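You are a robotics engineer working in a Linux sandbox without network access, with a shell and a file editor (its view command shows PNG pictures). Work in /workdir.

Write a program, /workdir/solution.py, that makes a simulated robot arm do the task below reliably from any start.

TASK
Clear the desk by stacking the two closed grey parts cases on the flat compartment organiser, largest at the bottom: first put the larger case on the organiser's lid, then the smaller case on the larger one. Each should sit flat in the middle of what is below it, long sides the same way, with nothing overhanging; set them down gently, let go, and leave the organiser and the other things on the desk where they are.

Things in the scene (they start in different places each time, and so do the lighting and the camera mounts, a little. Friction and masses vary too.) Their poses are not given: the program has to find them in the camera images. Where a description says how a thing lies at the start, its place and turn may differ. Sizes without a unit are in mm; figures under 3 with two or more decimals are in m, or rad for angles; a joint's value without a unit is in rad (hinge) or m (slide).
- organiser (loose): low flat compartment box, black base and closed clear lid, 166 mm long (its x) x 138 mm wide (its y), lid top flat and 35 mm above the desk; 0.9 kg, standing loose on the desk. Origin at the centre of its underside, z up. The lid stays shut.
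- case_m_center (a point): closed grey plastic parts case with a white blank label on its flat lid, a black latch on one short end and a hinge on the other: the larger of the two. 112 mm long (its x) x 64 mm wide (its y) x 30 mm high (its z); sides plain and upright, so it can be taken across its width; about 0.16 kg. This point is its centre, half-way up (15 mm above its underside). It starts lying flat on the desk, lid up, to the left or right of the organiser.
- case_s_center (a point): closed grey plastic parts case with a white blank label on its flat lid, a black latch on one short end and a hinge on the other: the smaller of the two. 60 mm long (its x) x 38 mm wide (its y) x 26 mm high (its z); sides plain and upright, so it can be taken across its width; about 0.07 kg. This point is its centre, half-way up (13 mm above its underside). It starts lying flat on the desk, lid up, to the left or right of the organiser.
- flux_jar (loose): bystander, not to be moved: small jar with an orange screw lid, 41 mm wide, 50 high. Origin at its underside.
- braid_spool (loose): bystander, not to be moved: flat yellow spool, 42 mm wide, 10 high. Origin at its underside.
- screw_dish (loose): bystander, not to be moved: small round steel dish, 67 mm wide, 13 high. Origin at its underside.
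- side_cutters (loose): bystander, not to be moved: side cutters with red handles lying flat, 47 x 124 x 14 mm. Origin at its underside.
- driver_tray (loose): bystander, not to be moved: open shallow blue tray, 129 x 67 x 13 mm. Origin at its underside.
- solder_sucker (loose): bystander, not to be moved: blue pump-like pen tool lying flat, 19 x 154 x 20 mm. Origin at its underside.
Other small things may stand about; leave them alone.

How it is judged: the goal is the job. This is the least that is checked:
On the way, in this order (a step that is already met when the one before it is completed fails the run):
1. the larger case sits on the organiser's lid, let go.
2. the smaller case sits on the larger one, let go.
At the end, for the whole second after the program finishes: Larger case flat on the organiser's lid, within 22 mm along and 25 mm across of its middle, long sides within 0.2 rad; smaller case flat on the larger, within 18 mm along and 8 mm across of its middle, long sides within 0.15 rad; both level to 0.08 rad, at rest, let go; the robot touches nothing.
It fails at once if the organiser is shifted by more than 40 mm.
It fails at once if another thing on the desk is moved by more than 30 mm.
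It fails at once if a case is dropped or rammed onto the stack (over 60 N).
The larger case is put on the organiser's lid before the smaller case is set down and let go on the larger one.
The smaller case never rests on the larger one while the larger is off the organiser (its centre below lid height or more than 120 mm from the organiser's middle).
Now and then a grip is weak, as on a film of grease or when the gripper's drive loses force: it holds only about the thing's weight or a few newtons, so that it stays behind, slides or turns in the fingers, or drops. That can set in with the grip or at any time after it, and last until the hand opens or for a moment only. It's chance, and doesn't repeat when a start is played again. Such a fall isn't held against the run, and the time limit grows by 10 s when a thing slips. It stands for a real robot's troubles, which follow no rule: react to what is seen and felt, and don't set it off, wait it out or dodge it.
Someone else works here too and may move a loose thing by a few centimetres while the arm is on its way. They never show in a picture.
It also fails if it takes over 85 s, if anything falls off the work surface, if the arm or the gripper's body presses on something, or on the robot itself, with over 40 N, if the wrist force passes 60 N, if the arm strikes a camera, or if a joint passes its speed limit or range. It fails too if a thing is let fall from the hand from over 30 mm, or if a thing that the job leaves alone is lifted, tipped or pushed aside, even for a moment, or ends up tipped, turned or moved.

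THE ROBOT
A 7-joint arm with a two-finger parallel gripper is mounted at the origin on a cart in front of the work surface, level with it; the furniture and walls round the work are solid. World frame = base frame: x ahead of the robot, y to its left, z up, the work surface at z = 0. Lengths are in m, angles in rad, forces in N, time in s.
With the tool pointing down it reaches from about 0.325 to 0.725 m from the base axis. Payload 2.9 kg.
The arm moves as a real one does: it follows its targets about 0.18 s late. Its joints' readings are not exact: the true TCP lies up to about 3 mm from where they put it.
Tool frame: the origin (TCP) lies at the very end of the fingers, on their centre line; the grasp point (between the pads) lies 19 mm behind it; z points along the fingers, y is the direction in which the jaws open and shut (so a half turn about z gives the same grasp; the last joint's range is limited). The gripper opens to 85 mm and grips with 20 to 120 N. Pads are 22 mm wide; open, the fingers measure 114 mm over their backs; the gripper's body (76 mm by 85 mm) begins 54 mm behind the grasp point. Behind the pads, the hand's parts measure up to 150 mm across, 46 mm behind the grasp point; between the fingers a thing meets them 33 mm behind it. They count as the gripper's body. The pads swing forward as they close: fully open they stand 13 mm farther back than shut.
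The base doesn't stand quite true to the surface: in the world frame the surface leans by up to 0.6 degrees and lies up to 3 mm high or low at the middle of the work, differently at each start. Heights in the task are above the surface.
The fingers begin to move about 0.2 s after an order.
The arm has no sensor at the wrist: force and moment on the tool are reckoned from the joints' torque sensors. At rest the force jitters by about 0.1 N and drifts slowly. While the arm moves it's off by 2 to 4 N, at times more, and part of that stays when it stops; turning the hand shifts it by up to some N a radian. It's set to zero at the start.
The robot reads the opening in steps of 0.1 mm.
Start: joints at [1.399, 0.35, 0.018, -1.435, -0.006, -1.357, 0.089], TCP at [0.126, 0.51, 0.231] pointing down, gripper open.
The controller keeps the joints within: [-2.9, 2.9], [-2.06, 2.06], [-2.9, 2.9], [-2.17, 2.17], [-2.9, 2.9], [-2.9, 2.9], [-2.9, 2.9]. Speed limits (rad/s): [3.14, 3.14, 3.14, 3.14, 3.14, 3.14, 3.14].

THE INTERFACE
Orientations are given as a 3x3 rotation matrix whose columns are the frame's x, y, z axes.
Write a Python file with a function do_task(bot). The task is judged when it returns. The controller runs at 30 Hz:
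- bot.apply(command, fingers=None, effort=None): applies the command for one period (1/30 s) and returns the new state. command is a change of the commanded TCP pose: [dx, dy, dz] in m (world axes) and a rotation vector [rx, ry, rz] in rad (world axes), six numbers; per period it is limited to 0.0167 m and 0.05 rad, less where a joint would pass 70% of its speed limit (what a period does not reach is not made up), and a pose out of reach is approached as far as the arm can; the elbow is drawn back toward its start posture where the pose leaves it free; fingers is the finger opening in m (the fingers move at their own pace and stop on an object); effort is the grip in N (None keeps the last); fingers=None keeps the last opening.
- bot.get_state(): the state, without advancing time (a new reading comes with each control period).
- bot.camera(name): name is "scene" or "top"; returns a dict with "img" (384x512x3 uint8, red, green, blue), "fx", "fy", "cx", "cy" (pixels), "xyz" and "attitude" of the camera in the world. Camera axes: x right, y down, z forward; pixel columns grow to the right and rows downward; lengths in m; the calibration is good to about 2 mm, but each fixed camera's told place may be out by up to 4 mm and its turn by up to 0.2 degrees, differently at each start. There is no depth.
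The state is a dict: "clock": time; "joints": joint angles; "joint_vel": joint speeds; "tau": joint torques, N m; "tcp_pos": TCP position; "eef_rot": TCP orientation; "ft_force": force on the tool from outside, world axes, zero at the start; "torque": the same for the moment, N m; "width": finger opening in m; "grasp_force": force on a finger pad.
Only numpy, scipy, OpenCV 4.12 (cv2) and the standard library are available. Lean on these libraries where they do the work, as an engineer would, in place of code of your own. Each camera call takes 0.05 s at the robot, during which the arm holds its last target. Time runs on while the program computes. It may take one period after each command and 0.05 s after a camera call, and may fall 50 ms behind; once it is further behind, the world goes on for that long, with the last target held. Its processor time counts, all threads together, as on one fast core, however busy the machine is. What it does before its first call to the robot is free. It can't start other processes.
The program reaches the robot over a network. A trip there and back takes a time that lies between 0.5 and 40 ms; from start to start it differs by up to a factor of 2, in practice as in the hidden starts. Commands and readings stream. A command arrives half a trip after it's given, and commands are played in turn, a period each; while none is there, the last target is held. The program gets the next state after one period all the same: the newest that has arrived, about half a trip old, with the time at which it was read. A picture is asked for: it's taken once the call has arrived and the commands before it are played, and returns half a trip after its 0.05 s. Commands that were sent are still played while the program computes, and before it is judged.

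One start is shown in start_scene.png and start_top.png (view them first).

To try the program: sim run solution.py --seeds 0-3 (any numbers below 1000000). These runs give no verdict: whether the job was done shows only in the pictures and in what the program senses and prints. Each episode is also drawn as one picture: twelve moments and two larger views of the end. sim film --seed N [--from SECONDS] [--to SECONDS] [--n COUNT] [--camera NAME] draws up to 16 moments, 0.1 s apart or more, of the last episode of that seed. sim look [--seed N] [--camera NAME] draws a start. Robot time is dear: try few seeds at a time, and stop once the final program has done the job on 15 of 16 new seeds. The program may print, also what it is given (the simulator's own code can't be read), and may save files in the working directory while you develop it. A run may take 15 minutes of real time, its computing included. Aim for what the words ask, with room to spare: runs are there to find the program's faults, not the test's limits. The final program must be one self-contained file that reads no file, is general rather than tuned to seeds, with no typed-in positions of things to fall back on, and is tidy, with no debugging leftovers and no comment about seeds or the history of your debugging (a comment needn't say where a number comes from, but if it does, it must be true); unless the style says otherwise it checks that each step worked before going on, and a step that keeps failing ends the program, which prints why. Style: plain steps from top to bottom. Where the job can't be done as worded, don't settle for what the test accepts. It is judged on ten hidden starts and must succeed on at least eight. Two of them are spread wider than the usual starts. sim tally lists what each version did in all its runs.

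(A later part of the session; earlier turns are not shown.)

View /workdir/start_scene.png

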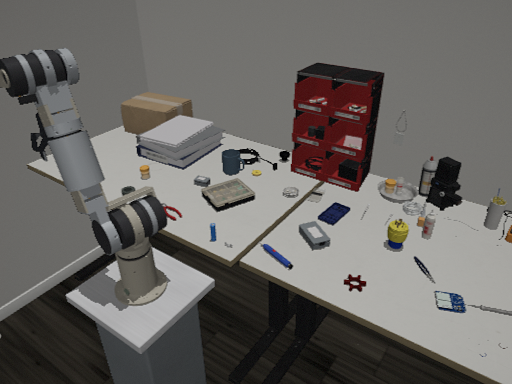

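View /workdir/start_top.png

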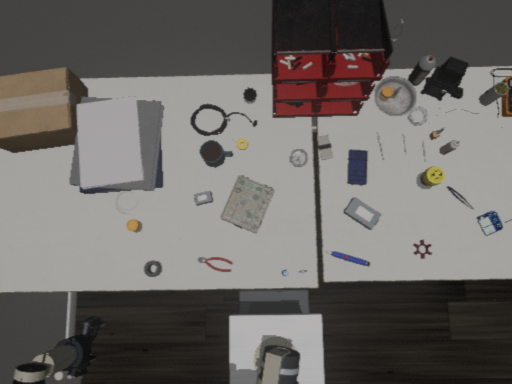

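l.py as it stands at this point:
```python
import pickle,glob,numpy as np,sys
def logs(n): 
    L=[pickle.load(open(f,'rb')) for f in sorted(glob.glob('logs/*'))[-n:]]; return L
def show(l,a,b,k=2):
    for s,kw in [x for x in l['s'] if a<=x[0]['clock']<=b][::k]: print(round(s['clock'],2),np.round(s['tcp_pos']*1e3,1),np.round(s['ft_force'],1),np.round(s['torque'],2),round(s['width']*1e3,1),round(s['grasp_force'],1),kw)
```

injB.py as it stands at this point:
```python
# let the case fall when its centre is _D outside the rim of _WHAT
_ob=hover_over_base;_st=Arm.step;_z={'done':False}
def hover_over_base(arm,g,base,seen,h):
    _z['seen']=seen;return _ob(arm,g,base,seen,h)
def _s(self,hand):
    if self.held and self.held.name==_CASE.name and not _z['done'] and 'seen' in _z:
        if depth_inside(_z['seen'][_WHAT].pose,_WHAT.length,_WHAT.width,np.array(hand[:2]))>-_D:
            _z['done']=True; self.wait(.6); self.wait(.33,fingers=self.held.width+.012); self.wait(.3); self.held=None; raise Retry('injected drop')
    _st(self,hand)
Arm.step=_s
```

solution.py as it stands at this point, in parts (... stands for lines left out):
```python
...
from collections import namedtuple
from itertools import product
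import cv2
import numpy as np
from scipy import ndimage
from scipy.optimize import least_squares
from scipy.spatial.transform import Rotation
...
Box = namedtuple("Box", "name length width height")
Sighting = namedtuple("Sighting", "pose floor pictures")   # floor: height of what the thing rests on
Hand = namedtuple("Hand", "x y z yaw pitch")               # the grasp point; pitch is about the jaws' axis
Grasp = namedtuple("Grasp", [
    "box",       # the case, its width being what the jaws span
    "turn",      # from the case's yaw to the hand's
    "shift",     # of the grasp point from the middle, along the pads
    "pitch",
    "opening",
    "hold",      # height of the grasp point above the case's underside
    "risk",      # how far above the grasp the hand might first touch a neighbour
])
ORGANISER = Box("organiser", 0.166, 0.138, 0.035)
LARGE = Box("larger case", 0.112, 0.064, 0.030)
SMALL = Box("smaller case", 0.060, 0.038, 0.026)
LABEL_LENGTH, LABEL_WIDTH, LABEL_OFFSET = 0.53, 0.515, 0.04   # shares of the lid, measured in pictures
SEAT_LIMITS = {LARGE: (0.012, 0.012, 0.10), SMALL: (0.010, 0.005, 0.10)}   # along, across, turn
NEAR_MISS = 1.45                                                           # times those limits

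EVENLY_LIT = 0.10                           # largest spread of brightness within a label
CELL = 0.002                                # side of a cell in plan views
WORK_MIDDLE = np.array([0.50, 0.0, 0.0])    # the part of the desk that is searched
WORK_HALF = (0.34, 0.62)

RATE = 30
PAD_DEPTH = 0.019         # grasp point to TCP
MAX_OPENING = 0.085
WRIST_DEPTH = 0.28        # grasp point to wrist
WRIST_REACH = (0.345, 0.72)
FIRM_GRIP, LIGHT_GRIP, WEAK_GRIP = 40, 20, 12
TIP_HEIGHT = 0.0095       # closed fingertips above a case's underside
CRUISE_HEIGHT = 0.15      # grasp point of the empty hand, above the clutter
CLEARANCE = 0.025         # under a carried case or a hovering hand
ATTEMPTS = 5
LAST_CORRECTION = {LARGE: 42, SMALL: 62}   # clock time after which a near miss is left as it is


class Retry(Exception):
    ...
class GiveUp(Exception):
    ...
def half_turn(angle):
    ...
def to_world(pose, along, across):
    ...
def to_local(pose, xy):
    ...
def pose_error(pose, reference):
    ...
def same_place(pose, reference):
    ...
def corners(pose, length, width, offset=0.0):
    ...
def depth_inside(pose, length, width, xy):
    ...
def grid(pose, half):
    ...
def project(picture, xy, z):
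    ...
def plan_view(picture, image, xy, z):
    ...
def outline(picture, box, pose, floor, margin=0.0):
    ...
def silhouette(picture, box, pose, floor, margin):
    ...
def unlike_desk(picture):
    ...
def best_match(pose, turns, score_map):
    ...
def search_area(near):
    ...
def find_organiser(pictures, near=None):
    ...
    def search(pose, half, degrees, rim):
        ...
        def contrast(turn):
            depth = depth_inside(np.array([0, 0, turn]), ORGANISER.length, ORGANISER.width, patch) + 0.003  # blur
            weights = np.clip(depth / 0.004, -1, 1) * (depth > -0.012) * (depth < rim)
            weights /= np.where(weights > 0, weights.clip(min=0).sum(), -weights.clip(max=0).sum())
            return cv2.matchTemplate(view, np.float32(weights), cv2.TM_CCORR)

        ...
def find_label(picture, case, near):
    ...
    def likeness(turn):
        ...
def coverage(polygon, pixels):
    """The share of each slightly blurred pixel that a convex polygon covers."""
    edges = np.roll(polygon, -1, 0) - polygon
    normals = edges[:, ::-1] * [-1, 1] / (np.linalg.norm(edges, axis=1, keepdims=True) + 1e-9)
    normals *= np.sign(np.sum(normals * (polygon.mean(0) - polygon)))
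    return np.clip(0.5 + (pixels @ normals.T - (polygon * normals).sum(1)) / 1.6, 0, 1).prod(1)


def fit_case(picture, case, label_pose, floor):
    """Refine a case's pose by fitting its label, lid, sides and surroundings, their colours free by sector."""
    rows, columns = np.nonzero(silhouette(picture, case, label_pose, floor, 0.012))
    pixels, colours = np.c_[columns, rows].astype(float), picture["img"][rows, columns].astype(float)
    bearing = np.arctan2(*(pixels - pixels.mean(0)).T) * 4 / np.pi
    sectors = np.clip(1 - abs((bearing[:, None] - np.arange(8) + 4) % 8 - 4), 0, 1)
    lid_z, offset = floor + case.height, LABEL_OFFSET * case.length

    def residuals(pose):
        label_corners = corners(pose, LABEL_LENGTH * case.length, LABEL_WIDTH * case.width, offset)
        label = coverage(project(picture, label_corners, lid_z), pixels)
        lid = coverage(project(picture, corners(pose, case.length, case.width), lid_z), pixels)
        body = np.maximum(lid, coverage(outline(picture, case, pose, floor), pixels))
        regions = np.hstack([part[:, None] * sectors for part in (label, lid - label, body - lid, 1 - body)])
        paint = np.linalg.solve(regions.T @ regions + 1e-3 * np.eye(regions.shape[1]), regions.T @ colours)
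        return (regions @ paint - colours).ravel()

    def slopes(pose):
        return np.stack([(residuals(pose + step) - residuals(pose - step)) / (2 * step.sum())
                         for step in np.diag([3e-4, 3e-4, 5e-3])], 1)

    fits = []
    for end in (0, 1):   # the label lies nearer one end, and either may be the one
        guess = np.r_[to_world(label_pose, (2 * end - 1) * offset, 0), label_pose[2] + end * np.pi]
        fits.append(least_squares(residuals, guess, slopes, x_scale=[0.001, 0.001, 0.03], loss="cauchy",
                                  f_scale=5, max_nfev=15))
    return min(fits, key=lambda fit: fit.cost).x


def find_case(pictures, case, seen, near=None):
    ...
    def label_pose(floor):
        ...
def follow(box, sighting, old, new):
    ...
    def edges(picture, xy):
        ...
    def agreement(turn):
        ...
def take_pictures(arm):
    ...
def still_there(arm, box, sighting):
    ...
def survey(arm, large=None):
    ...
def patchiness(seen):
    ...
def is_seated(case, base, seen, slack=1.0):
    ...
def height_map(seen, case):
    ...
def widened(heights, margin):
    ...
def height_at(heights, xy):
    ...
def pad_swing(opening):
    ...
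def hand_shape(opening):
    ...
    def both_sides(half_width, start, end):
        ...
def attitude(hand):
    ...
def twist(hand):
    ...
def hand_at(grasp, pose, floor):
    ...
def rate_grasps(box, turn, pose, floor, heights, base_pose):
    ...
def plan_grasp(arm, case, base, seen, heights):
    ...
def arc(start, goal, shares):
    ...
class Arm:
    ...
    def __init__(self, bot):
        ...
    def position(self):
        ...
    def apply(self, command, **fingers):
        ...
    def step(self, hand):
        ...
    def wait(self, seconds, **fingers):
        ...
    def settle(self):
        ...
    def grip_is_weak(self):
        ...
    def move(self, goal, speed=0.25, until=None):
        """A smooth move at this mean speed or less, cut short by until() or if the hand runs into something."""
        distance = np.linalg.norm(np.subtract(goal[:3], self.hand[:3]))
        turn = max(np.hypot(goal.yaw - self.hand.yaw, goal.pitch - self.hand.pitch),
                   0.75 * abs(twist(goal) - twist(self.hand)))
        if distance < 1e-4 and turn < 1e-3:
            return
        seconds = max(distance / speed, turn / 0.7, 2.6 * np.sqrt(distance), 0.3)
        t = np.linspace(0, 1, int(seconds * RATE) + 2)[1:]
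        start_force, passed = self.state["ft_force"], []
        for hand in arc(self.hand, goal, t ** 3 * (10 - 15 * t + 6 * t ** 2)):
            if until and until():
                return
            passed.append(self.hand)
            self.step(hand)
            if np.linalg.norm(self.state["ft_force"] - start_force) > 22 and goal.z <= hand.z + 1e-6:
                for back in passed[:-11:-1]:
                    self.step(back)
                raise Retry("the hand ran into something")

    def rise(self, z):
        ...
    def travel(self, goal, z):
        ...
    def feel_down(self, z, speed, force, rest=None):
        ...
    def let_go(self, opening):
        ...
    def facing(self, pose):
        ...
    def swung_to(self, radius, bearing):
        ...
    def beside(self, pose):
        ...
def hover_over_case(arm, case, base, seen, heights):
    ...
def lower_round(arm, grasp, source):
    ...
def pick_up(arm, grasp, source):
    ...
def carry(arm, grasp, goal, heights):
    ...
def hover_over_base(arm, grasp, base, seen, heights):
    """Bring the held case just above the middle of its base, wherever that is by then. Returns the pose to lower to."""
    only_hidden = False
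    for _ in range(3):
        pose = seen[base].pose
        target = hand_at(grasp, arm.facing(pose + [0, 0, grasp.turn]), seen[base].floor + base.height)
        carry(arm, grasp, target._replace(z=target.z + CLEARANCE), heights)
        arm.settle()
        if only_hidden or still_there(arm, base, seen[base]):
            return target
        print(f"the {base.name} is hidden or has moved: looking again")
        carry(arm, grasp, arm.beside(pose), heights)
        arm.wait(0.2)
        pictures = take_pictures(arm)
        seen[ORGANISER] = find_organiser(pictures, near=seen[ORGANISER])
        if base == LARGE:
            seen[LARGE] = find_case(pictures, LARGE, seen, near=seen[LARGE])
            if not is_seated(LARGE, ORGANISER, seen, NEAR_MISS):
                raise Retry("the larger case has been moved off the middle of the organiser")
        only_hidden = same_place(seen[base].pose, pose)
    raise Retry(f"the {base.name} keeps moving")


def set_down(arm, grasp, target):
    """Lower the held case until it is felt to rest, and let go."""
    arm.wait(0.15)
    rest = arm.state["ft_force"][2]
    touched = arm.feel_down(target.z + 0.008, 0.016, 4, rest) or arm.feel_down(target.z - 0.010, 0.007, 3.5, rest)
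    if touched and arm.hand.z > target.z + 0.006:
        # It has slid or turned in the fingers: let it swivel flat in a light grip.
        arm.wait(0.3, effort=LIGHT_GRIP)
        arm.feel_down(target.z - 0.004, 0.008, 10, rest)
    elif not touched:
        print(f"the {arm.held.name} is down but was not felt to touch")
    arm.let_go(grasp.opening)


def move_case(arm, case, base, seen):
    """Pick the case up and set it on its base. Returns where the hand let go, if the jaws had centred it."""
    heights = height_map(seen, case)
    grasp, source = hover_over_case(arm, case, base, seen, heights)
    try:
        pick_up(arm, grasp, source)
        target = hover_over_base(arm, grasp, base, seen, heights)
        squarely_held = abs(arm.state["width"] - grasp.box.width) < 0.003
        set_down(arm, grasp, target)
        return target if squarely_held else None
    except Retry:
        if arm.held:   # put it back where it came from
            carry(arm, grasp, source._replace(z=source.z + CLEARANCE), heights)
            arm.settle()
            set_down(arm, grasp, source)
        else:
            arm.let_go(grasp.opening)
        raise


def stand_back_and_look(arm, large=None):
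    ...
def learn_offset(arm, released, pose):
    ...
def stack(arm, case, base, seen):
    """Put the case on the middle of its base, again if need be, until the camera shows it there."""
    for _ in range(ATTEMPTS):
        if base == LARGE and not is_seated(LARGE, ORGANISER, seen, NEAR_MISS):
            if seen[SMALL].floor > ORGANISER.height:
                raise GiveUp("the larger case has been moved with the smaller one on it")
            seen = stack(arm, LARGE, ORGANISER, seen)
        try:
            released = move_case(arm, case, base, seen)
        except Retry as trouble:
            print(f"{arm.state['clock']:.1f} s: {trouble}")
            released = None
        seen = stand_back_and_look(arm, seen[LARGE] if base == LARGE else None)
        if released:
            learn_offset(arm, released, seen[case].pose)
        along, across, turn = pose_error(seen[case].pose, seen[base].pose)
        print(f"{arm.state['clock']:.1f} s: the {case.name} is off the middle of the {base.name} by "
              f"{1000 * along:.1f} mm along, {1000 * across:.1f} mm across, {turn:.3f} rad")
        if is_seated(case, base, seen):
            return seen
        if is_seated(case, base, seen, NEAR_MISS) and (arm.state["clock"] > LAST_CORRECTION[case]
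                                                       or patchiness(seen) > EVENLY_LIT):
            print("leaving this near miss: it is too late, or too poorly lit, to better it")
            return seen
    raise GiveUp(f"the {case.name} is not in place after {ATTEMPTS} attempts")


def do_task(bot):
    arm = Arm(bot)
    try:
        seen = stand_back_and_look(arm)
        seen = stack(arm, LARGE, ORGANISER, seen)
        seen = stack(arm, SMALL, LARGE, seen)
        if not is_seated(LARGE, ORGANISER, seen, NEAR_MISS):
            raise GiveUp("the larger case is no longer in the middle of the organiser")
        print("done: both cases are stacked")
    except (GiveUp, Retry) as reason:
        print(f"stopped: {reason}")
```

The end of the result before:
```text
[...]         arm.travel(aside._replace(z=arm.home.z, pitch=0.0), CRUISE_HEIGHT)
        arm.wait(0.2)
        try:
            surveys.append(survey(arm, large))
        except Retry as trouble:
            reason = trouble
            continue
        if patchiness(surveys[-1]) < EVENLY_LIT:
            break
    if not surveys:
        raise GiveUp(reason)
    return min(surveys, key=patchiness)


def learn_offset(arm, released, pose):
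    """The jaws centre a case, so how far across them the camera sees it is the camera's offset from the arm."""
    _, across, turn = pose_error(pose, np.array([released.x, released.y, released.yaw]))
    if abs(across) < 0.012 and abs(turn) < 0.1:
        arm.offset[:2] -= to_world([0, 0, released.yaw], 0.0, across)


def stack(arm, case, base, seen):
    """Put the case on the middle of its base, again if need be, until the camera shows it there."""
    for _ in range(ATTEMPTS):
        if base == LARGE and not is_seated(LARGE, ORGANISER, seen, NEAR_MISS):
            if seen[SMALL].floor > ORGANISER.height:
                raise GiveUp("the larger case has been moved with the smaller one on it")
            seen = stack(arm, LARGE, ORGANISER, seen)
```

```bash
cd /workdir; python3 - <<'E'
s=open('solution.py').read()
def rep(a,b):
    global s
    assert s.count(a)==1,(s.count(a),a); s=s.replace(a,b)
rep('''            released = None
''','''            if arm.held:
                raise GiveUp(f"the {case.name} could not be put back")
            released = None
''')
rep("arm.feel_down(target.z - 0.004, 0.008, 10, rest)","arm.feel_down(target.z - 0.004, 0.010, 18, rest)")
open('solution.py','w').write(s)
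E
cat > injD.py <<'E'
# base reported hidden once each; grip reported weak once in mid-lift; tilt at first set-down
_stl=still_there;_once=set()
def still_there(arm,box,s):
    r=_stl(arm,box,s)
    if arm.held and box not in _once: _once.add(box); return False
    return r
_gw=Arm.grip_is_weak;_c=[0]
def _g(s):
    _c[0]+=1; return 8<=_c[0]<=9 or _gw(s)
Arm.grip_is_weak=_g
_sd=set_down;_n=[0]
def set_down(arm,g,t):
    _n[0]+=1
    if _n[0]==1: arm.move(arm.hand._replace(pitch=.3)); t=t._replace(pitch=.3)
    _sd(arm,g,t)
E
cat > injE.py <<'E'
# a forced put-back of the large case, then the small one let fall in the middle of its carry
_ob=hover_over_base;_k=[0];_st=Arm.step;_z={}
def hover_over_base(arm,g,base,seen,h):
    _k[0]+=1;_z['from']=np.array(arm.hand[:2]);r=_ob(arm,g,base,seen,h)
    if _k[0]==1: raise Retry('injected put-back')
    return r
def _s(self,hand):
    if _k[0]==3 and self.held and np.linalg.norm(hand[:2]-_z['from'])>.05:
        _z['n']=_z.get('n',0)+1
        if _z['n']==1: self.bot.apply(np.zeros(6),fingers=.05)
        if _z['n']==10: self.held=None; raise Retry('injected drop')
    _st(self,hand)
Arm.step=_s
E
python3 -c "
import pickle,numpy as np
Q=pickle.load(open('Q.pkl','rb'))
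for j in range(3):
    r=np.array([np.hypot(*q[j][1][:2]) for q in Q]);print(np.argsort(r)[[0,1,-2,-1]],np.sort(r)[[0,1,-2,-1]])"
./mkdev.sh injD.py; cp dev.py devD.py; ./mkdev.sh injE.py; cp dev.py devE.py
sim run devD.py --seeds 7 | grep -v "follow\|plan_"; sim run devE.py --seeds 16 | grep -v "follow\|plan_"
```

```text
[ 1  3 51 28] [0.42059482 0.42120304 0.64830857 0.66424393]
[11 73 32 28] [0.4334527  0.43714623 0.70697892 0.70735642]
[156 142  35 138] [0.4453088  0.45154676 0.71181269 0.71915928]
seed 7: ran (56.36 s, 5.9 s of it while the program computed)
  peaks (forces smoothed over 0.04 s; joint_speed as a share of its limit): {'wrist_N': 12.22, 'joint_speed': 0.41}
  printed:
      [0.2] survey org [0.598, 0.008, 0.314]@0 lar [0.448, -0.313, 3.864]@0 sma [0.374, 0.325, 1.501]@0 offset [0. 0. 0.]
    the grip on the larger case is weak: gripping afresh
    the grip on the larger case is weak: gripping afresh
      [14.6] pick_up w 63.1 f 48
    the organiser is hidden or has moved: looking again
      [26.8] set_down dz -4.0
      [30.6] survey org [0.598, 0.008, 0.314]@0 lar [0.605, 0.007, 3.467]@35 sma [0.374, 0.325, 1.501]@0 offset [0. 0. 0.]
    30.6 s: the larger case is off the middle of the organiser by 6.6 mm along, -3.2 mm across, 0.011 rad
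      [38.9] pick_up w 37.2 f 41
    the larger case is hidden or has moved: looking again
      [50.3] set_down dz -2.4
      [54.0] survey org [0.598, 0.008, 0.314]@0 lar [0.605, 0.007, 3.466]@35 sma [0.602, 0.005, 0.344]@65 offset [-1.  3.  0.]
    54.0 s: the smaller case is off the middle of the larger case by 3.6 mm along, 1.2 mm across, 0.019 rad
    done: both cases are stacked
seed 7 drawn, picture: /workdir/pics/film_63_7.png
1 run
seed 16: ran (74.67 s, 8.89 s of it while the program computed)
  peaks (forces smoothed over 0.04 s; joint_speed as a share of its limit): {'wrist_N': 9.15, 'joint_speed': 0.4}; upsets: ['case_m was moved 20 mm at 4.6 s']
  printed:
      [0.2] survey org [0.43, -0.012, 0.567]@0 lar [0.484, -0.33, 2.785]@0 sma [0.519, 0.354, 6.091]@0 offset [0. 0. 0.]
    the larger case is hidden or has moved: looking again
      [17.1] pick_up w 63.2 f 48
      [27.5] set_down dz 0.2
    27.5 s: injected put-back
      [32.4] survey org [0.43, -0.012, 0.567]@0 lar [0.503, -0.339, 2.794]@0 sma [0.519, 0.354, 6.09]@0 offset [0. 0. 0.]
    32.4 s: the larger case is off the middle of the organiser by -114.6 mm along, -315.2 mm across, -0.915 rad
      [43.1] pick_up w 63.2 f 48
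      [50.3] set_down dz -1.0
      [53.8] survey org [0.43, -0.012, 0.567]@0 lar [0.431, -0.015, 3.717]@35 sma [0.519, 0.354, 6.09]@0 offset [0. 0. 0.]
    53.8 s: the larger case is off the middle of the organiser by -1.3 mm along, -3.1 mm across, 0.009 rad
      [63.5] pick_up w 37.1 f 41
    65.5 s: injected drop
    stopped: the smaller case is not to be seen lying lid up
seed 16 drawn, picture: /workdir/pics/film_64_16.png
1 run
```

```bash
cd /workdir; sim film --seed 16 --from 64.6 --to 66.1 --n 12 --camera scene; python3 -c "
from l import *
l=logs(2)[0];show(l,22.5,26.4,3)"
```

View /workdir/pics/film_64_16.png

```text
picture: /workdir/pics/part_1_16.png
22.52 [599.1   5.7  59. ] [ 0.5 -1.  -0.8] [-0.1  -0.02 -0.03] 63.1 47.8 {}
22.62 [600.6   7.1  58.4] [ 1.  -0.5 -0.3] [-0.05 -0.03 -0.06] 63.1 47.8 {}
22.72 [601.    6.7  58.8] [ 0.8 -0.6 -1.1] [-0.1   0.05 -0.1 ] 63.1 47.8 {}
22.82 [601.6   5.1  59.7] [-0.2 -0.8 -1.2] [-0.16  0.2  -0.06] 63.1 47.8 {}
22.92 [602.1   3.2  60.2] [-0.2 -1.2 -0.6] [-0.14  0.21 -0.06] 63.1 47.8 {}
23.02 [602.7   2.3  60.4] [-0.4 -1.  -0.2] [-0.12  0.22 -0.03] 63.1 47.8 {}
23.12 [603.    3.3  59.9] [-0.7 -1.7  0. ] [-0.17  0.23 -0.06] 63.1 47.8 {}
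23.22 [603.1   5.1  59.2] [-0.2 -2.2 -0.5] [-0.23  0.2  -0.13] 63.1 47.8 {}
23.32 [603.4   7.3  58.7] [-0.3 -3.2 -1. ] [-0.36  0.26 -0.19] 63.1 47.8 {}
23.42 [603.7   9.9  58.4] [-1.3 -2.6 -1.2] [-0.32  0.36 -0.08] 63.1 47.8 {}
23.52 [604.1   9.8  58.2] [-1.7 -2.3 -1.8] [-0.33  0.47 -0.03] 63.1 47.8 {}
23.62 [604.2   9.6  56.7] [-0.9 -2.  -1.6] [-0.29  0.38 -0.06] 63.1 47.8 {}
23.72 [604.8   9.7  55.6] [-0.8 -1.7  7.4] [-0.06  0.38 -0.09] 63.1 48.8 {'effort': 20}
23.82 [604.8   9.7  55.5] [-0.9 -1.9  7.3] [-0.17  0.4  -0.08] 63.1 48.8 {'effort': 20}
23.92 [604.7   9.7  55.6] [ 0.  -2.1  6.6] [-0.21  0.21 -0.1 ] 63.1 48.8 {'effort': 20}
24.02 [604.7   9.7  55.6] [ 0.8 -2.   6.7] [-0.21  0.07 -0.09] 63.1 48.8 {}
24.12 [604.7   9.7  55.6] [ 1.  -2.1  6.7] [-0.23  0.07 -0.09] 63.1 48.8 {}
24.22 [604.7   9.7  55.6] [ 0.8 -1.9  6.7] [-0.21  0.08 -0.09] 63.1 48.8 {}
24.32 [604.7   9.7  55.6] [ 0.8 -1.9  6.8] [-0.2   0.07 -0.08] 63.1 48.8 {}
24.42 [604.7   9.7  55.6] [ 0.6 -1.9  6.7] [-0.2   0.12 -0.09] 63.1 48.8 {}
24.52 [604.8   9.7  55.6] [-1.1 -2.2  6.8] [-0.2   0.44 -0.08] 63.1 48.8 {}
24.62 [605.2   9.8  55.1] [-0.8 -1.2  6.6] [-0.02  0.45 -0.05] 63.1 48.9 {}
24.72 [605.7  10.   54.5] [-1.4 -1.3  8.9] [ 0.03  0.42 -0.03] 63.1 49.1 {}
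24.82 [606.2  10.1  53.8] [-0.8 -0.8  9.7] [ 0.17  0.31 -0.04] 63.1 49.2 {}
24.92 [606.7  10.2  53.2] [ 0.8 -0.2  9.8] [ 0.3  -0.02 -0.09] 63.1 49.3 {}
25.02 [607.2  10.3  52.4] [ 0.8 -0.6 10.9] [ 0.3  -0.02 -0.13] 63.1 49.5 {}
25.12 [607.9  10.5  51.6] [ 0.5 -0.3 10.5] [ 0.37 -0.   -0.08] 63.1 49.6 {}
25.22 [608.3  10.6  50.8] [ 1.  -0.3 11.3] [ 0.4  -0.12 -0.1 ] 63.1 49.8 {}
25.32 [608.8  10.7  50.1] [ 1.7  0.1 12.7] [ 0.49 -0.29 -0.08] 63.1 50.0 {}
25.42 [609.2  10.8  49.4] [ 2.5  0.2 12.3] [ 0.53 -0.45 -0.11] 63.1 50.0 {}
25.52 [609.5  10.8  48.6] [ 2.8  0.3 13.5] [ 0.58 -0.6  -0.11] 63.1 50.2 {}
25.62 [609.8  10.9  47.8] [ 2.9 -0.3 14.4] [ 0.53 -0.63 -0.13] 63.1 50.4 {}
25.72 [610.1  10.8  47. ] [ 3.7 -0.1 13.8] [ 0.52 -0.65 -0.12] 63.1 50.6 {}
25.82 [610.1  10.7  46.1] [ 3.8 -0.2 14. ] [ 0.49 -0.67 -0.13] 63.1 50.7 {}
25.92 [610.1  10.4  45. ] [ 3.3 -0.2 12.9] [ 0.42 -0.65 -0.11] 63.1 50.8 {}
26.02 [610.1  10.3  44. ] [ 3.7 -0.4 12.7] [ 0.39 -0.65 -0.11] 63.1 51.1 {}
26.12 [610.1  10.1  42.9] [ 3.9 -0.8 11.1] [ 0.31 -0.58 -0.12] 63.1 51.1 {}
26.22 [610.    9.9  41.9] [ 3.3 -0.4 12. ] [ 0.34 -0.56 -0.08] 63.1 51.3 {}
26.32 [610.    9.8  41. ] [ 3.6 -0.1 12.4] [ 0.44 -0.58 -0.09] 63.1 51.7 {'fingers': 0.085}
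```

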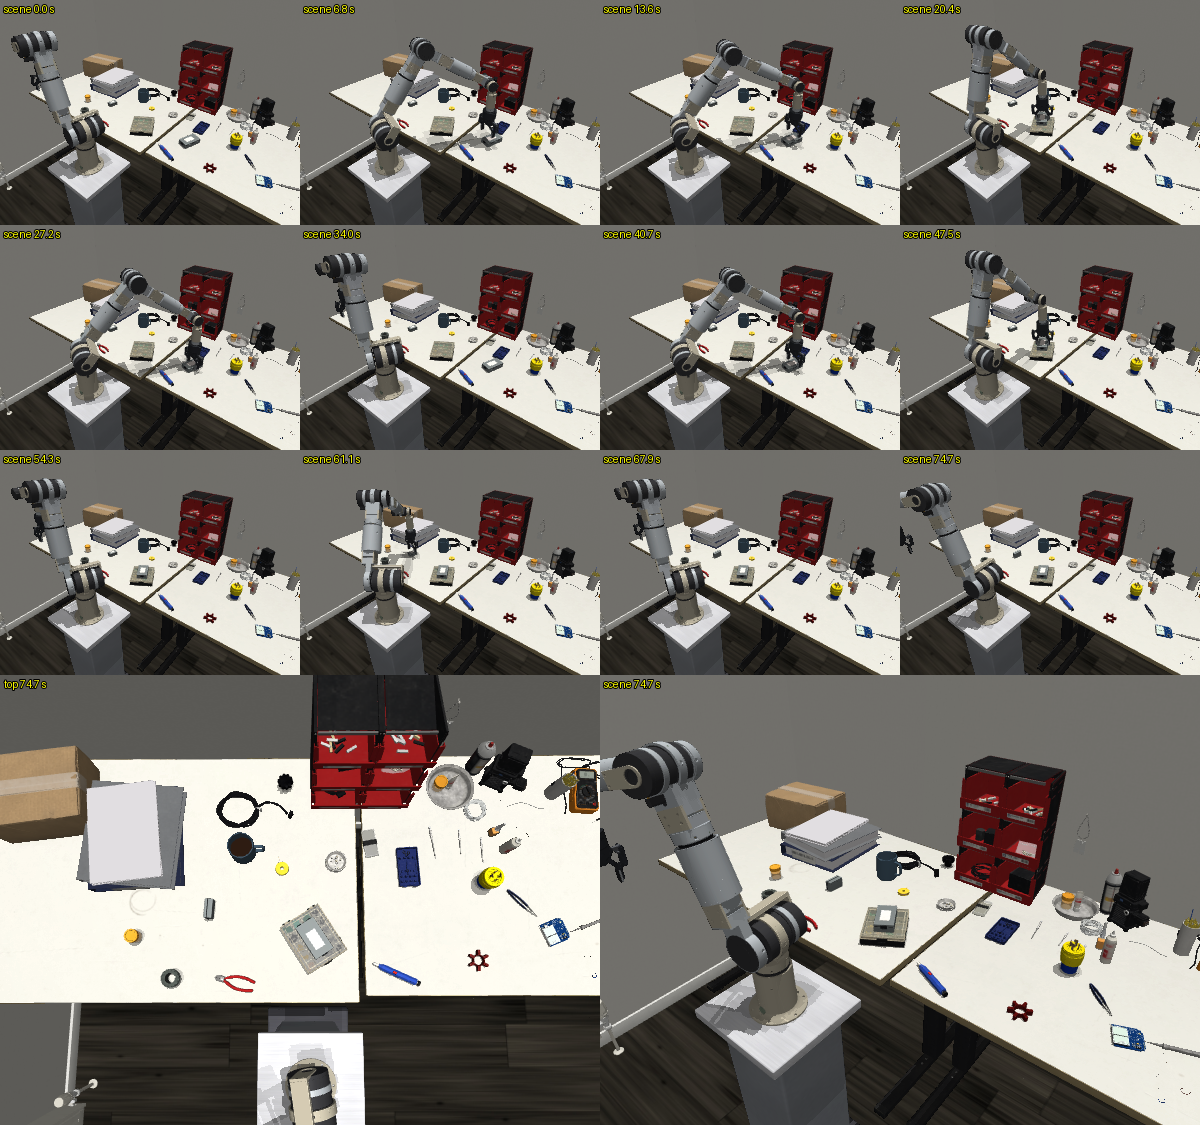

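```bash
cd /workdir; python3 - <<'E'
s=open('solution.py').read()
def rep(a,b):
    global s
    assert s.count(a)==1,(s.count(a),a); s=s.replace(a,b)
rep('''        # It has slid or turned in the fingers: let it swivel flat in a light grip.
        arm.wait(0.3, effort=LIGHT_GRIP)
        arm.feel_down(target.z - 0.004, 0.010, 18, rest)
''','''        # It has slid or turned in the fingers: a little more pressure swivels it flat.
        arm.feel_down(target.z - 0.002, 0.010, 16, rest)
''')
rep("FIRM_GRIP, LIGHT_GRIP, WEAK_GRIP = 40, 20, 12","FIRM_GRIP, WEAK_GRIP = 40, 12")
open('solution.py','w').write(s)
E
python3 -c "
from l import *
n=0
for f in sorted(glob.glob('logs/*')):
    l=pickle.load(open(f,'rb'));closed=False;t0=None;seg=[]
    for s,k in l['s']:
        if k.get('fingers') is not None:
            c=k['fingers']==0
            if closed and not c and seg:
                a=np.array(seg);n+=1;m=a[:,1]<.7*a[:,1].max()
                if m.any(): print(f,round(a[0,0],1),'held',round(a[-1,0]-a[0,0],1),'onset',round(a[m][0,0]-a[0,0],2),'dur',round(m.sum()/30,2),'min',a[:,1].min().round(1))
                seg=[]
            closed=c
        if closed and (seg or s['grasp_force']>30): seg.append((s['clock'],s['grasp_force']))
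print(n)"
./mkdev.sh; sim run dev.py --seeds 28,138,73 > b3.txt 2>&1; grep -v "follow" b3.txt
```

```text
logs/1799219044_4084.pkl 18.0 held 1.0 onset 0.23 dur 0.67 min 0.0
logs/1799219766_4513.pkl 15.5 held 7.3 onset 1.89 dur 0.03 min 15.7
logs/1799220222_4798.pkl 30.1 held 0.8 onset 0.27 dur 0.6 min 0.0
logs/1799220291_4851.pkl 35.0 held 6.5 onset 1.53 dur 0.1 min 6.8
logs/1799220334_4843.pkl 14.1 held 7.1 onset 2.18 dur 0.03 min 22.9
logs/1799220334_4843.pkl 37.1 held 8.1 onset 1.5 dur 0.2 min 4.4
logs/1799221091_5215.pkl 10.3 held 0.3 onset 0.27 dur 0.07 min 7.0
69
seed 28: ran (44.96 s, 5.01 s of it while the program computed)
  peaks (forces smoothed over 0.04 s; joint_speed as a share of its limit): {'wrist_N': 8.44, 'joint_speed': 0.34}
  printed:
      [0.2] survey org [0.642, 0.15, 2.033]@0 lar [0.586, -0.392, 5.169]@0 sma [0.557, 0.344, 3.415]@0 offset [0. 0. 0.]
      [0.2] plan_grasp [0.0, 0.0, 0.0, 0.085, 0.021, 0.0]
      [11.9] pick_up w 63.2 f 48
      [20.0] set_down dz 0.8
      [23.6] survey org [0.642, 0.149, 2.033]@0 lar [0.645, 0.153, 5.183]@35 sma [0.557, 0.344, 3.414]@0 offset [0. 0. 0.]
    23.6 s: the larger case is off the middle of the organiser by 2.4 mm along, -3.8 mm across, 0.008 rad
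      [23.6] plan_grasp [0.0, 0.0, 0.0, 0.072, 0.026, 0.0]
      [32.2] pick_up w 37.2 f 41
      [39.2] set_down dz -0.4
      [42.7] survey org [0.642, 0.149, 2.033]@0 lar [0.645, 0.153, 5.183]@35 sma [0.643, 0.154, 2.053]@65 offset [-3.2 -1.6  0. ]
    42.7 s: the smaller case is off the middle of the larger case by -1.4 mm along, -1.1 mm across, 0.012 rad
    done: both cases are stacked
seed 138: ran (42.12 s, 5.03 s of it while the program computed)
  peaks (forces smoothed over 0.04 s; joint_speed as a share of its limit): {'wrist_N': 9.45, 'joint_speed': 0.51}
  printed:
      [0.2] survey org [0.45, 0.01, 3.002]@0 lar [0.487, -0.296, 0.837]@0 sma [0.635, 0.321, 3.697]@0 offset [0. 0. 0.]
      [0.2] plan_grasp [0.0, 0.0, 0.0, 0.085, 0.021, 0.0]
      [11.2] pick_up w 63.1 f 48
      [17.9] set_down dz -1.1
      [21.4] survey org [0.45, 0.01, 3.002]@0 lar [0.454, 0.006, 6.162]@35 sma [0.635, 0.321, 3.698]@0 offset [0. 0. 0.]
    21.4 s: the larger case is off the middle of the organiser by -4.9 mm along, 3.8 mm across, 0.018 rad
      [21.4] plan_grasp [0.0, 0.0, 0.2, 0.072, 0.028, 0.0]
      [30.3] pick_up w 36.8 f 42
      [36.5] set_down dz 1.9
      [39.8] survey org [0.45, 0.01, 3.002]@0 lar [0.454, 0.006, 6.162]@35 sma [0.456, 0.005, 3.083]@65 offset [0.5 3.8 0. ]
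    39.8 s: the smaller case is off the middle of the larger case by 2.0 mm along, -0.3 mm across, 0.063 rad
    done: both cases are stacked
seed 73: ran (61.74 s, 6.97 s of it while the program computed)
  peaks (forces smoothed over 0.04 s; joint_speed as a share of its limit): {'wrist_N': 20.76, 'joint_speed': 0.53}
  printed:
      [0.2] survey org [0.48, -0.028, 0.646]@0 lar [0.387, 0.188, 5.755]@0 sma [0.548, -0.354, 3.178]@0 offset [0. 0. 0.]
      [0.2] plan_grasp [0.0, 0.032, 0.0, 0.085, 0.021, 0.0]
      [15.7] set_down dz 1.5
    15.7 s: the hand ran into something
      [18.7] survey org [0.48, -0.028, 0.646]@0 lar [0.384, 0.186, 5.732]@0 sma [0.549, -0.354, 3.177]@0 offset [0. 0. 0.]
    18.7 s: the larger case is off the middle of the organiser by 52.2 mm along, 228.2 mm across, -1.197 rad
      [18.7] plan_grasp [0.0, 0.032, 0.0, 0.085, 0.021, 0.0]
      [27.4] pick_up w 63.4 f 45
      [34.7] set_down dz 0.9
      [38.3] survey org [0.48, -0.028, 0.646]@0 lar [0.477, -0.032, 0.625]@35 sma [0.549, -0.354, 3.177]@0 offset [0. 0. 0.]
    38.3 s: the larger case is off the middle of the organiser by -5.1 mm along, -1.7 mm across, -0.021 rad
      [38.3] plan_grasp [0.0, 0.0, 0.0, 0.072, 0.026, 0.0]
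      [49.3] pick_up w 37.2 f 41
      [55.9] set_down dz -1.1
      [59.4] survey org [0.48, -0.028, 0.646]@0 lar [0.477, -0.032, 0.625]@35 sma [0.474, -0.036, 0.662]@65 offset [-1.   1.4  0. ]
    59.4 s: the smaller case is off the middle of the larger case by -4.3 mm along, -1.2 mm across, 0.037 rad
    done: both cases are stacked
seed 28 drawn, picture: /workdir/pics/film_67_28.png
seed 73 drawn, picture: /workdir/pics/film_67_73.png
seed 138 drawn, picture: /workdir/pics/film_67_138.png
3 run
```

```bash
cd /workdir; python3 - <<'E'
s=open('solution.py').read()
def rep(a,b):
    global s
    assert s.count(a)==1,(s.count(a),a); s=s.replace(a,b)
rep('''        start_force, passed = self.state["ft_force"], []
''','''        start_force, passed = self.state["ft_force"], []
        rising = goal.z > self.hand.z + 0.001   # lifting relieves the grip's press on the desk, which is no bump
''')
rep('''            if np.linalg.norm(self.state["ft_force"] - start_force) > 22 and goal.z <= hand.z + 1e-6:''','''            if not rising and np.linalg.norm(self.state["ft_force"] - start_force) > BUMP_FORCE:''')
rep("TIP_HEIGHT = ","BUMP_FORCE = 22\nTIP_HEIGHT = ")
rep('''            if not rising and''','''            if not rising and''')
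rep('''def fit_case(picture, case, label_pose, floor):''','''def fit_case(picture, case, label_pose, floor):''')
rep('''
EVENLY_LIT = 0.10                           # largest spread of brightness within a label
''','''
EVENLY_LIT = 0.10                           # largest relative spread of brightness within a label
''')
rep("ORGANISER.width, patch) + 0.003  # blur\n","ORGANISER.width, patch) + BLUR\n")
rep("CELL = 0.002 ","BLUR = 0.003                                # how far a tinted outline spreads in the top picture\nCELL = 0.002 ")
rep('''    """Bring the held case just above the middle of its base, wherever that is by then. Returns the pose to lower to."""''','''    """Bring the held case just above the middle of its base, wherever that is by then. Returns where to set it."""''')
rep('''        seen = stand_back_and_look(arm)
        seen = stack(arm, LARGE, ORGANISER, seen)
        seen = stack(arm, SMALL, LARGE, seen)
''','''        # 1. Find the organiser and both cases.
        seen = stand_back_and_look(arm)
        # 2. Put the larger case on the organiser.
        seen = stack(arm, LARGE, ORGANISER, seen)
        # 3. Put the smaller case on the larger one.
        seen = stack(arm, SMALL, LARGE, seen)
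        # 4. Check that the larger case has stayed in place.
''')
open('solution.py','w').write(s)
E
awk 'length>120' solution.py; python3 -m pyflakes solution.py 2>/dev/null; wc -l solution.py; sed -n '60,325p;690,$p' solution.py; sim run solution.py --seeds 1000-1007 > f1.txt; cat f1.txt
```

```text
739 solution.py

class GiveUp(Exception):
    """The job cannot go on."""


# ---------------------------------------------------------------- geometry

def half_turn(angle):
    """The angle within +-pi/2 that gives the same line."""
    return (angle + np.pi / 2) % np.pi - np.pi / 2


def to_world(pose, along, across):
    c, s = np.cos(pose[2]), np.sin(pose[2])
    return np.stack([pose[0] + c * along - s * across, pose[1] + s * along + c * across], -1)


def to_local(pose, xy):
    dx, dy = np.moveaxis(np.asarray(xy)[..., :2] - pose[:2], -1, 0)
    c, s = np.cos(pose[2]), np.sin(pose[2])
    return c * dx + s * dy, c * dy - s * dx


def pose_error(pose, reference):
    """Along, across and turn of a pose relative to another."""
    return np.array([*to_local(reference, pose), half_turn(pose[2] - reference[2])])


def same_place(pose, reference):
    return np.all(abs(pose_error(pose, reference)) < (0.0045, 0.0045, 0.11))


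def corners(pose, length, width, offset=0.0):
    return to_world(pose, np.array([1, -1, -1, 1]) * length / 2 + offset, np.array([1, 1, -1, -1]) * width / 2)


def depth_inside(pose, length, width, xy):
    """How far points lie inside a rectangle; negative outside."""
    along, across = to_local(pose, xy)
    return np.minimum(length / 2 - abs(along), width / 2 - abs(across))


def grid(pose, half):
    """World positions of the cells of a plan view centred on a pose."""
    along, across = (np.arange(-round(h / CELL), round(h / CELL) + 1) * CELL for h in half)
    return to_world(pose, *np.meshgrid(along, across))


# ---------------------------------------------------------------- pictures

def project(picture, xy, z):
    points = np.concatenate([xy, np.full_like(xy[..., :1], z)], -1)
    seen = (points - picture["xyz"]) @ np.asarray(picture["attitude"])
    return seen[..., :2] / seen[..., 2:] * [picture["fx"], picture["fy"]] + [picture["cx"], picture["cy"]]


def plan_view(picture, image, xy, z):
    """An image taken by the picture's camera, resampled on the level plane at height z."""
    pixels = np.float32(project(picture, xy, z))
    return cv2.remap(np.float32(image), pixels, None, cv2.INTER_LINEAR, borderMode=cv2.BORDER_REPLICATE)


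def outline(picture, box, pose, floor, margin=0.0):
    """The pixel polygon round a box."""
    footprint = corners(pose, box.length + 2 * margin, box.width + 2 * margin)
    points = np.vstack([project(picture, footprint, z) for z in (floor, floor + box.height)])
    return cv2.convexHull(np.float32(points))[:, 0]


def silhouette(picture, box, pose, floor, margin):
    polygon = np.int32(np.round(outline(picture, box, pose, floor, margin)))
    return cv2.fillConvexPoly(np.zeros(picture["img"].shape[:2], np.uint8), polygon, 1) > 0


def unlike_desk(picture):
    """Per pixel: log brightness relative to the desk, and tint and texture, which shadows do not change."""
    samples = plan_view(picture, picture["img"], grid(WORK_MIDDLE, (0.2, 0.4))[::4, ::4], 0.0)
    colour = np.float32(np.log((picture["img"] / np.median(samples, axis=(0, 1)) + 0.05) / 1.05))
    shade = colour.mean(2)
    tint = np.linalg.norm(cv2.GaussianBlur(colour - shade[..., None], (0, 0), 0.7), axis=2)
    texture = ndimage.grey_closing(shade, 5) - ndimage.grey_opening(shade, 5)
    return shade, tint, texture


def best_match(pose, turns, score_map):
    """Best score and pose, given score_map(turn) over the shifts in a plan view centred on the pose."""
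    best_score, best_pose = -np.inf, pose
    for turn in turns:
        scores = np.nan_to_num(score_map(turn), posinf=0, neginf=0)
        _, score, _, cell = cv2.minMaxLoc(scores)
        if score > best_score:
            shift = (np.array(cell) - (np.array(scores.shape[::-1]) - 1) / 2) * CELL
            best_score, best_pose = score, np.r_[to_world(pose, *shift), pose[2] + turn]
    return best_score, best_pose


# ---------------------------------------------------------------- finding things

def search_area(near):
    """Middle and half size of the whole work area, or of the part near an earlier sighting."""
    return (WORK_MIDDLE, WORK_HALF) if near is None else (np.r_[near.pose[:2], 0.0], (0.20, 0.20))


def find_organiser(pictures, near=None):
    """The organiser is a tinted, mottled rectangle of known size on the plain desk."""
    top = pictures[0]
    _, tint, texture = unlike_desk(top)
    busy = 0.7 * np.clip(tint / 0.03, 0, 1) + 0.3 * np.clip(texture / 0.10, 0, 1)
    patch = grid(np.zeros(3), (0.125, 0.125))

    def search(pose, half, degrees, rim):
        view = plan_view(top, busy, grid(pose, half), ORGANISER.height)

        def contrast(turn):
            depth = depth_inside(np.array([0, 0, turn]), ORGANISER.length, ORGANISER.width, patch) + BLUR
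            weights = np.clip(depth / 0.004, -1, 1) * (depth > -0.012) * (depth < rim)
            weights /= np.where(weights > 0, weights.clip(min=0).sum(), -weights.clip(max=0).sum())
            return cv2.matchTemplate(view, np.float32(weights), cv2.TM_CCORR)

        return best_match(pose, np.radians(degrees), contrast)

    middle, half = search_area(near)
    score, pose = search(middle, np.add(half, 0.04), np.arange(0, 180, 6), rim=0.030)
    if score < 0.35:
        raise Retry("the organiser is not to be seen")
    degrees = np.arange(-6, 6.1, 0.5)
    _, pose = search(pose, (0.15, 0.15), np.r_[degrees, degrees + 90], rim=0.012)
    return Sighting(pose, 0.0, pictures)


def find_label(picture, case, near):
    """Score and rough pose of the best white label on a grey lid, taking the case to lie on the desk."""
    middle, half = search_area(near)
    view = plan_view(picture, picture["img"].mean(2), grid(middle, half), case.height)
    patch = grid(np.zeros(3), [np.hypot(case.length, case.width) / 2] * 2)

    def likeness(turn):
        pose = np.array([0, 0, turn])
        label = depth_inside(pose, LABEL_LENGTH * case.length, LABEL_WIDTH * case.width, patch)
        lid = depth_inside(pose, (1 - 2 * LABEL_OFFSET) * case.length, case.width, patch) > CELL
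        return cv2.matchTemplate(view, np.float32(np.clip(label / 0.003, -1, 1)), cv2.TM_CCOEFF_NORMED,
                                 mask=np.float32(lid))

    return best_match(middle, np.radians(np.arange(0, 180, 12)), likeness)


def coverage(polygon, pixels):
    """The share of each slightly blurred pixel that a convex polygon covers."""
    edges = np.roll(polygon, -1, 0) - polygon
    normals = edges[:, ::-1] * [-1, 1] / (np.linalg.norm(edges, axis=1, keepdims=True) + 1e-9)
    normals *= np.sign(np.sum(normals * (polygon.mean(0) - polygon)))
    return np.clip(0.5 + (pixels @ normals.T - (polygon * normals).sum(1)) / 1.6, 0, 1).prod(1)


def fit_case(picture, case, label_pose, floor):
    """Refine a case's pose by fitting its label, lid, sides and surroundings, their colours free by sector."""
    rows, columns = np.nonzero(silhouette(picture, case, label_pose, floor, 0.012))
    pixels, colours = np.c_[columns, rows].astype(float), picture["img"][rows, columns].astype(float)
    bearing = np.arctan2(*(pixels - pixels.mean(0)).T) * 4 / np.pi
    sectors = np.clip(1 - abs((bearing[:, None] - np.arange(8) + 4) % 8 - 4), 0, 1)
    lid_z, offset = floor + case.height, LABEL_OFFSET * case.length

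    def residuals(pose):
        label_corners = corners(pose, LABEL_LENGTH * case.length, LABEL_WIDTH * case.width, offset)
        label = coverage(project(picture, label_corners, lid_z), pixels)
        lid = coverage(project(picture, corners(pose, case.length, case.width), lid_z), pixels)
        body = np.maximum(lid, coverage(outline(picture, case, pose, floor), pixels))
        regions = np.hstack([part[:, None] * sectors for part in (label, lid - label, body - lid, 1 - body)])
        paint = np.linalg.solve(regions.T @ regions + 1e-3 * np.eye(regions.shape[1]), regions.T @ colours)
        return (regions @ paint - colours).ravel()

    def slopes(pose):
        return np.stack([(residuals(pose + step) - residuals(pose - step)) / (2 * step.sum())
                         for step in np.diag([3e-4, 3e-4, 5e-3])], 1)

    fits = []
    for end in (0, 1):   # the label lies nearer one end, and either may be the one
        guess = np.r_[to_world(label_pose, (2 * end - 1) * offset, 0), label_pose[2] + end * np.pi]
        fits.append(least_squares(residuals, guess, slopes, x_scale=[0.001, 0.001, 0.03], loss="cauchy",
                                  f_scale=5, max_nfev=15))
    return min(fits, key=lambda fit: fit.cost).x


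def find_case(pictures, case, seen, near=None):
    """Find a case by its label. It may rest on the desk or on a bigger thing that has been seen."""
    top = pictures[0]
    score, apparent = find_label(top, case, near)
    if score < 0.8:
        raise Retry(f"the {case.name} is not to be seen lying lid up")

    def label_pose(floor):
        camera = np.asarray(top["xyz"])
        nearer = floor / (camera[2] - case.height)
        return np.r_[apparent[:2] + nearer * (camera[:2] - apparent[:2]), apparent[2]]

    floor = 0.0
    for box, below in seen.items():
        lid_z = below.floor + box.height
        if box.length > case.length and depth_inside(below.pose, box.length, box.width, label_pose(lid_z)) > 0:
            floor = max(floor, lid_z)
    return Sighting(fit_case(top, case, label_pose(floor), floor), floor, pictures)


def follow(box, sighting, old, new):
    """The share of a thing's edges in the old picture that are found in the new one, and at what pose."""
    lid_z = sighting.floor + box.height
    reach = np.hypot(box.length, box.width) / 2 + 0.03
    inside = silhouette(old, box, sighting.pose, sighting.floor, 0.004)

    def edges(picture, xy):
        view = plan_view(picture, np.log(picture["img"].mean(2) + 20), xy, lid_z)
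        slope = np.dstack(np.gradient(cv2.GaussianBlur(view, (0, 0), 1.0)))
        return slope / np.hypot(np.linalg.norm(slope, axis=2, keepdims=True), 0.015)

    view = edges(new, grid(sighting.pose, (reach + 0.06, reach + 0.06)))

    def agreement(turn):
        xy = grid(sighting.pose - [0, 0, turn], (reach, reach))
        template = edges(old, xy) * plan_view(old, inside, xy, lid_z)[..., None]
        return cv2.matchTemplate(view, template, cv2.TM_CCORR) / np.sum(template ** 2)

    return best_match(sighting.pose, np.arange(-8, 9) * 0.05, agreement)


def take_pictures(arm):
    return arm.bot.camera("top"), arm.bot.camera("scene")


def still_there(arm, box, sighting):
    """Whether either camera shows the thing, even partly hidden, where it was sighted."""
    matches = [follow(box, sighting, old, new) for old, new in zip(sighting.pictures, take_pictures(arm))]
    return any(share > 0.4 and same_place(pose, sighting.pose) for share, pose in matches)


def survey(arm, large=None):
    """Sight all three things. Given an earlier sighting of the larger case, its label may be covered."""
    pictures = take_pictures(arm)
    seen = {ORGANISER: find_organiser(pictures)}
    share, pose = follow(LARGE, large, large.pictures[0], pictures[0]) if large else (0, None)
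    if share < 0.45:
        seen[LARGE] = find_case(pictures, LARGE, seen)
    elif np.allclose(pose, large.pose, atol=0.003):
        seen[LARGE] = large   # its pictures show it uncovered
    else:
        seen[LARGE] = Sighting(pose, large.floor, pictures)
    seen[SMALL] = find_case(pictures, SMALL, seen)
    return seen


def patchiness(seen):
    """How unevenly the worse of the two labels is lit. A shadow's edge on a label spoils its fit."""
    spreads = []
    for case in (LARGE, SMALL):
        pose, floor, (top, _) = seen[case]
        core = grid(pose, (0.14 * case.length, 0.14 * case.width))
        core += to_world(pose, LABEL_OFFSET * case.length, 0.0) - pose[:2]
        grey = plan_view(top, top["img"].mean(2), core, floor + case.height)
        spreads.append(np.ptp(grey) / grey.max())
    return max(spreads)


def is_seated(case, base, seen, slack=1.0):
    return np.all(abs(pose_error(seen[case].pose, seen[base].pose)) < slack * np.array(SEAT_LIMITS[case]))


# ---------------------------------------------------------------- clearance
    """The jaws centre a case, so how far across them the camera sees it is the camera's offset from the arm."""
    _, across, turn = pose_error(pose, np.array([released.x, released.y, released.yaw]))
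    if abs(across) < 0.012 and abs(turn) < 0.1:
        arm.offset[:2] -= to_world([0, 0, released.yaw], 0.0, across)


def stack(arm, case, base, seen):
    """Put the case on the middle of its base, again if need be, until the camera shows it there."""
    for _ in range(ATTEMPTS):
        if base == LARGE and not is_seated(LARGE, ORGANISER, seen, NEAR_MISS):
            if seen[SMALL].floor > ORGANISER.height:
                raise GiveUp("the larger case has been moved with the smaller one on it")
            seen = stack(arm, LARGE, ORGANISER, seen)
        try:
            released = move_case(arm, case, base, seen)
        except Retry as trouble:
            print(f"{arm.state['clock']:.1f} s: {trouble}")
            if arm.held:
                raise GiveUp(f"the {case.name} could not be put back")
            released = None
        seen = stand_back_and_look(arm, seen[LARGE] if base == LARGE else None)
        if released:
            learn_offset(arm, released, seen[case].pose)
        along, across, turn = pose_error(seen[case].pose, seen[base].pose)
        print(f"{arm.state['clock']:.1f} s: the {case.name} is off the middle of the {base.name} by "
              f"{1000 * along:.1f} mm along, {1000 * across:.1f} mm across, {turn:.3f} rad")
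        if is_seated(case, base, seen):
            return seen
        if is_seated(case, base, seen, NEAR_MISS) and (arm.state["clock"] > LAST_CORRECTION[case]
                                                       or patchiness(seen) > EVENLY_LIT):
            print("leaving this near miss: it is too late, or too poorly lit, to better it")
            return seen
    raise GiveUp(f"the {case.name} is not in place after {ATTEMPTS} attempts")


def do_task(bot):
    arm = Arm(bot)
    try:
        # 1. Find the organiser and both cases.
        seen = stand_back_and_look(arm)
        # 2. Put the larger case on the organiser.
        seen = stack(arm, LARGE, ORGANISER, seen)
        # 3. Put the smaller case on the larger one.
        seen = stack(arm, SMALL, LARGE, seen)
        # 4. Check that the larger case has stayed in place.
        if not is_seated(LARGE, ORGANISER, seen, NEAR_MISS):
            raise GiveUp("the larger case is no longer in the middle of the organiser")
        print("done: both cases are stacked")
    except (GiveUp, Retry) as reason:
        print(f"stopped: {reason}")
seed 1000: ran (50.94 s, 4.89 s of it while the program computed)
  peaks (forces smoothed over 0.04 s; joint_speed as a share of its limit): {'wrist_N': 13.81, 'joint_speed': 0.29}; upsets: ['case_m was moved 30 mm at 4.4 s']
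  printed:
    the larger case is hidden or has moved: looking again
    27.6 s: the larger case is off the middle of the organiser by 5.3 mm along, -1.0 mm across, 0.009 rad
    48.7 s: the smaller case is off the middle of the larger case by -3.8 mm along, 2.0 mm across, 0.009 rad
    done: both cases are stacked
seed 1001: ran (49.68 s, 4.83 s of it while the program computed)
  peaks (forces smoothed over 0.04 s; joint_speed as a share of its limit): {'wrist_N': 8.1, 'joint_speed': 0.64}; upsets: ['case_m was moved 31 mm at 5.1 s']
  printed:
    the larger case is hidden or has moved: looking again
    26.9 s: the larger case is off the middle of the organiser by -7.8 mm along, -1.1 mm across, -0.014 rad
    47.5 s: the smaller case is off the middle of the larger case by -0.7 mm along, -0.7 mm across, 0.052 rad
    done: both cases are stacked
seed 1002: ran (46.58 s, 4.54 s of it while the program computed)
  peaks (forces smoothed over 0.04 s; joint_speed as a share of its limit): {'wrist_N': 17.99, 'joint_speed': 0.48}
  printed:
    20.1 s: the larger case is off the middle of the organiser by -3.0 mm along, -2.3 mm across, 0.029 rad
    the grip on the smaller case is weak: gripping afresh
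    44.4 s: the smaller case is off the middle of the larger case by 3.5 mm along, -3.1 mm across, -0.002 rad
    done: both cases are stacked
seed 1003: ran (49.39 s, 4.86 s of it while the program computed)
  peaks (forces smoothed over 0.04 s; joint_speed as a share of its limit): {'wrist_N': 9.39, 'joint_speed': 0.53}; upsets: ['case_m was moved 34 mm at 3.1 s']
  printed:
    the larger case is hidden or has moved: looking again
    the grip on the larger case is weak: gripping afresh
    27.1 s: the larger case is off the middle of the organiser by -0.5 mm along, -0.0 mm across, -0.005 rad
    47.2 s: the smaller case is off the middle of the larger case by -0.4 mm along, -1.5 mm across, -0.028 rad
    done: both cases are stacked
seed 1004: ran (47.44 s, 4.79 s of it while the program computed)
  peaks (forces smoothed over 0.04 s; joint_speed as a share of its limit): {'wrist_N': 16.76, 'joint_speed': 0.23}; upsets: ['case_m was moved 32 mm at 3.0 s']
  printed:
    the larger case is hidden or has moved: looking again
    25.0 s: the larger case is off the middle of the organiser by -4.2 mm along, 8.1 mm across, 0.006 rad
    45.3 s: the smaller case is off the middle of the larger case by 2.2 mm along, -2.8 mm across, -0.002 rad
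    done: both cases are stacked
seed 1005: ran (42.04 s, 4.42 s of it while the program computed)
  peaks (forces smoothed over 0.04 s; joint_speed as a share of its limit): {'wrist_N': 9.63, 'joint_speed': 0.33}
  printed:
    19.8 s: the larger case is off the middle of the organiser by -6.2 mm along, 7.1 mm across, 0.027 rad
    39.9 s: the smaller case is off the middle of the larger case by 0.7 mm along, 2.2 mm across, -0.093 rad
    done: both cases are stacked
seed 1006: ran (48.33 s, 4.7 s of it while the program computed)
  peaks (forces smoothed over 0.04 s; joint_speed as a share of its limit): {'wrist_N': 7.32, 'joint_speed': 0.32}; upsets: ['case_m was moved 27 mm at 4.6 s']
  printed:
    the larger case is hidden or has moved: looking again
    27.8 s: the larger case is off the middle of the organiser by 1.5 mm along, -0.8 mm across, 0.011 rad
    46.1 s: the smaller case is off the middle of the larger case by 7.5 mm along, 0.4 mm across, 0.021 rad
    done: both cases are stacked
seed 1007: ran (46.88 s, 4.75 s of it while the program computed)
  peaks (forces smoothed over 0.04 s; joint_speed as a share of its limit): {'wrist_N': 13.39, 'joint_speed': 0.38}; upsets: ['case_m was moved 19 mm at 2.6 s']
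  printed:
    the larger case is hidden or has moved: looking again
    24.3 s: the larger case is off the middle of the organiser by -0.1 mm along, -0.9 mm across, 0.006 rad
    44.7 s: the smaller case is off the middle of the larger case by -4.7 mm along, -1.4 mm across, 0.008 rad
    done: both cases are stacked
seed 1000 drawn, picture: /workdir/pics/film_75_1000.png
seed 1001 drawn, picture: /workdir/pics/film_75_1001.png
seed 1002 drawn, picture: /workdir/pics/film_75_1002.png
seed 1003 drawn, picture: /workdir/pics/film_75_1003.png
seed 1004 drawn, picture: /workdir/pics/film_75_1004.png
seed 1005 drawn, picture: /workdir/pics/film_75_1005.png
seed 1006 drawn, picture: /workdir/pics/film_75_1006.png
seed 1007 drawn, picture: /workdir/pics/film_75_1007.png
8 run
```

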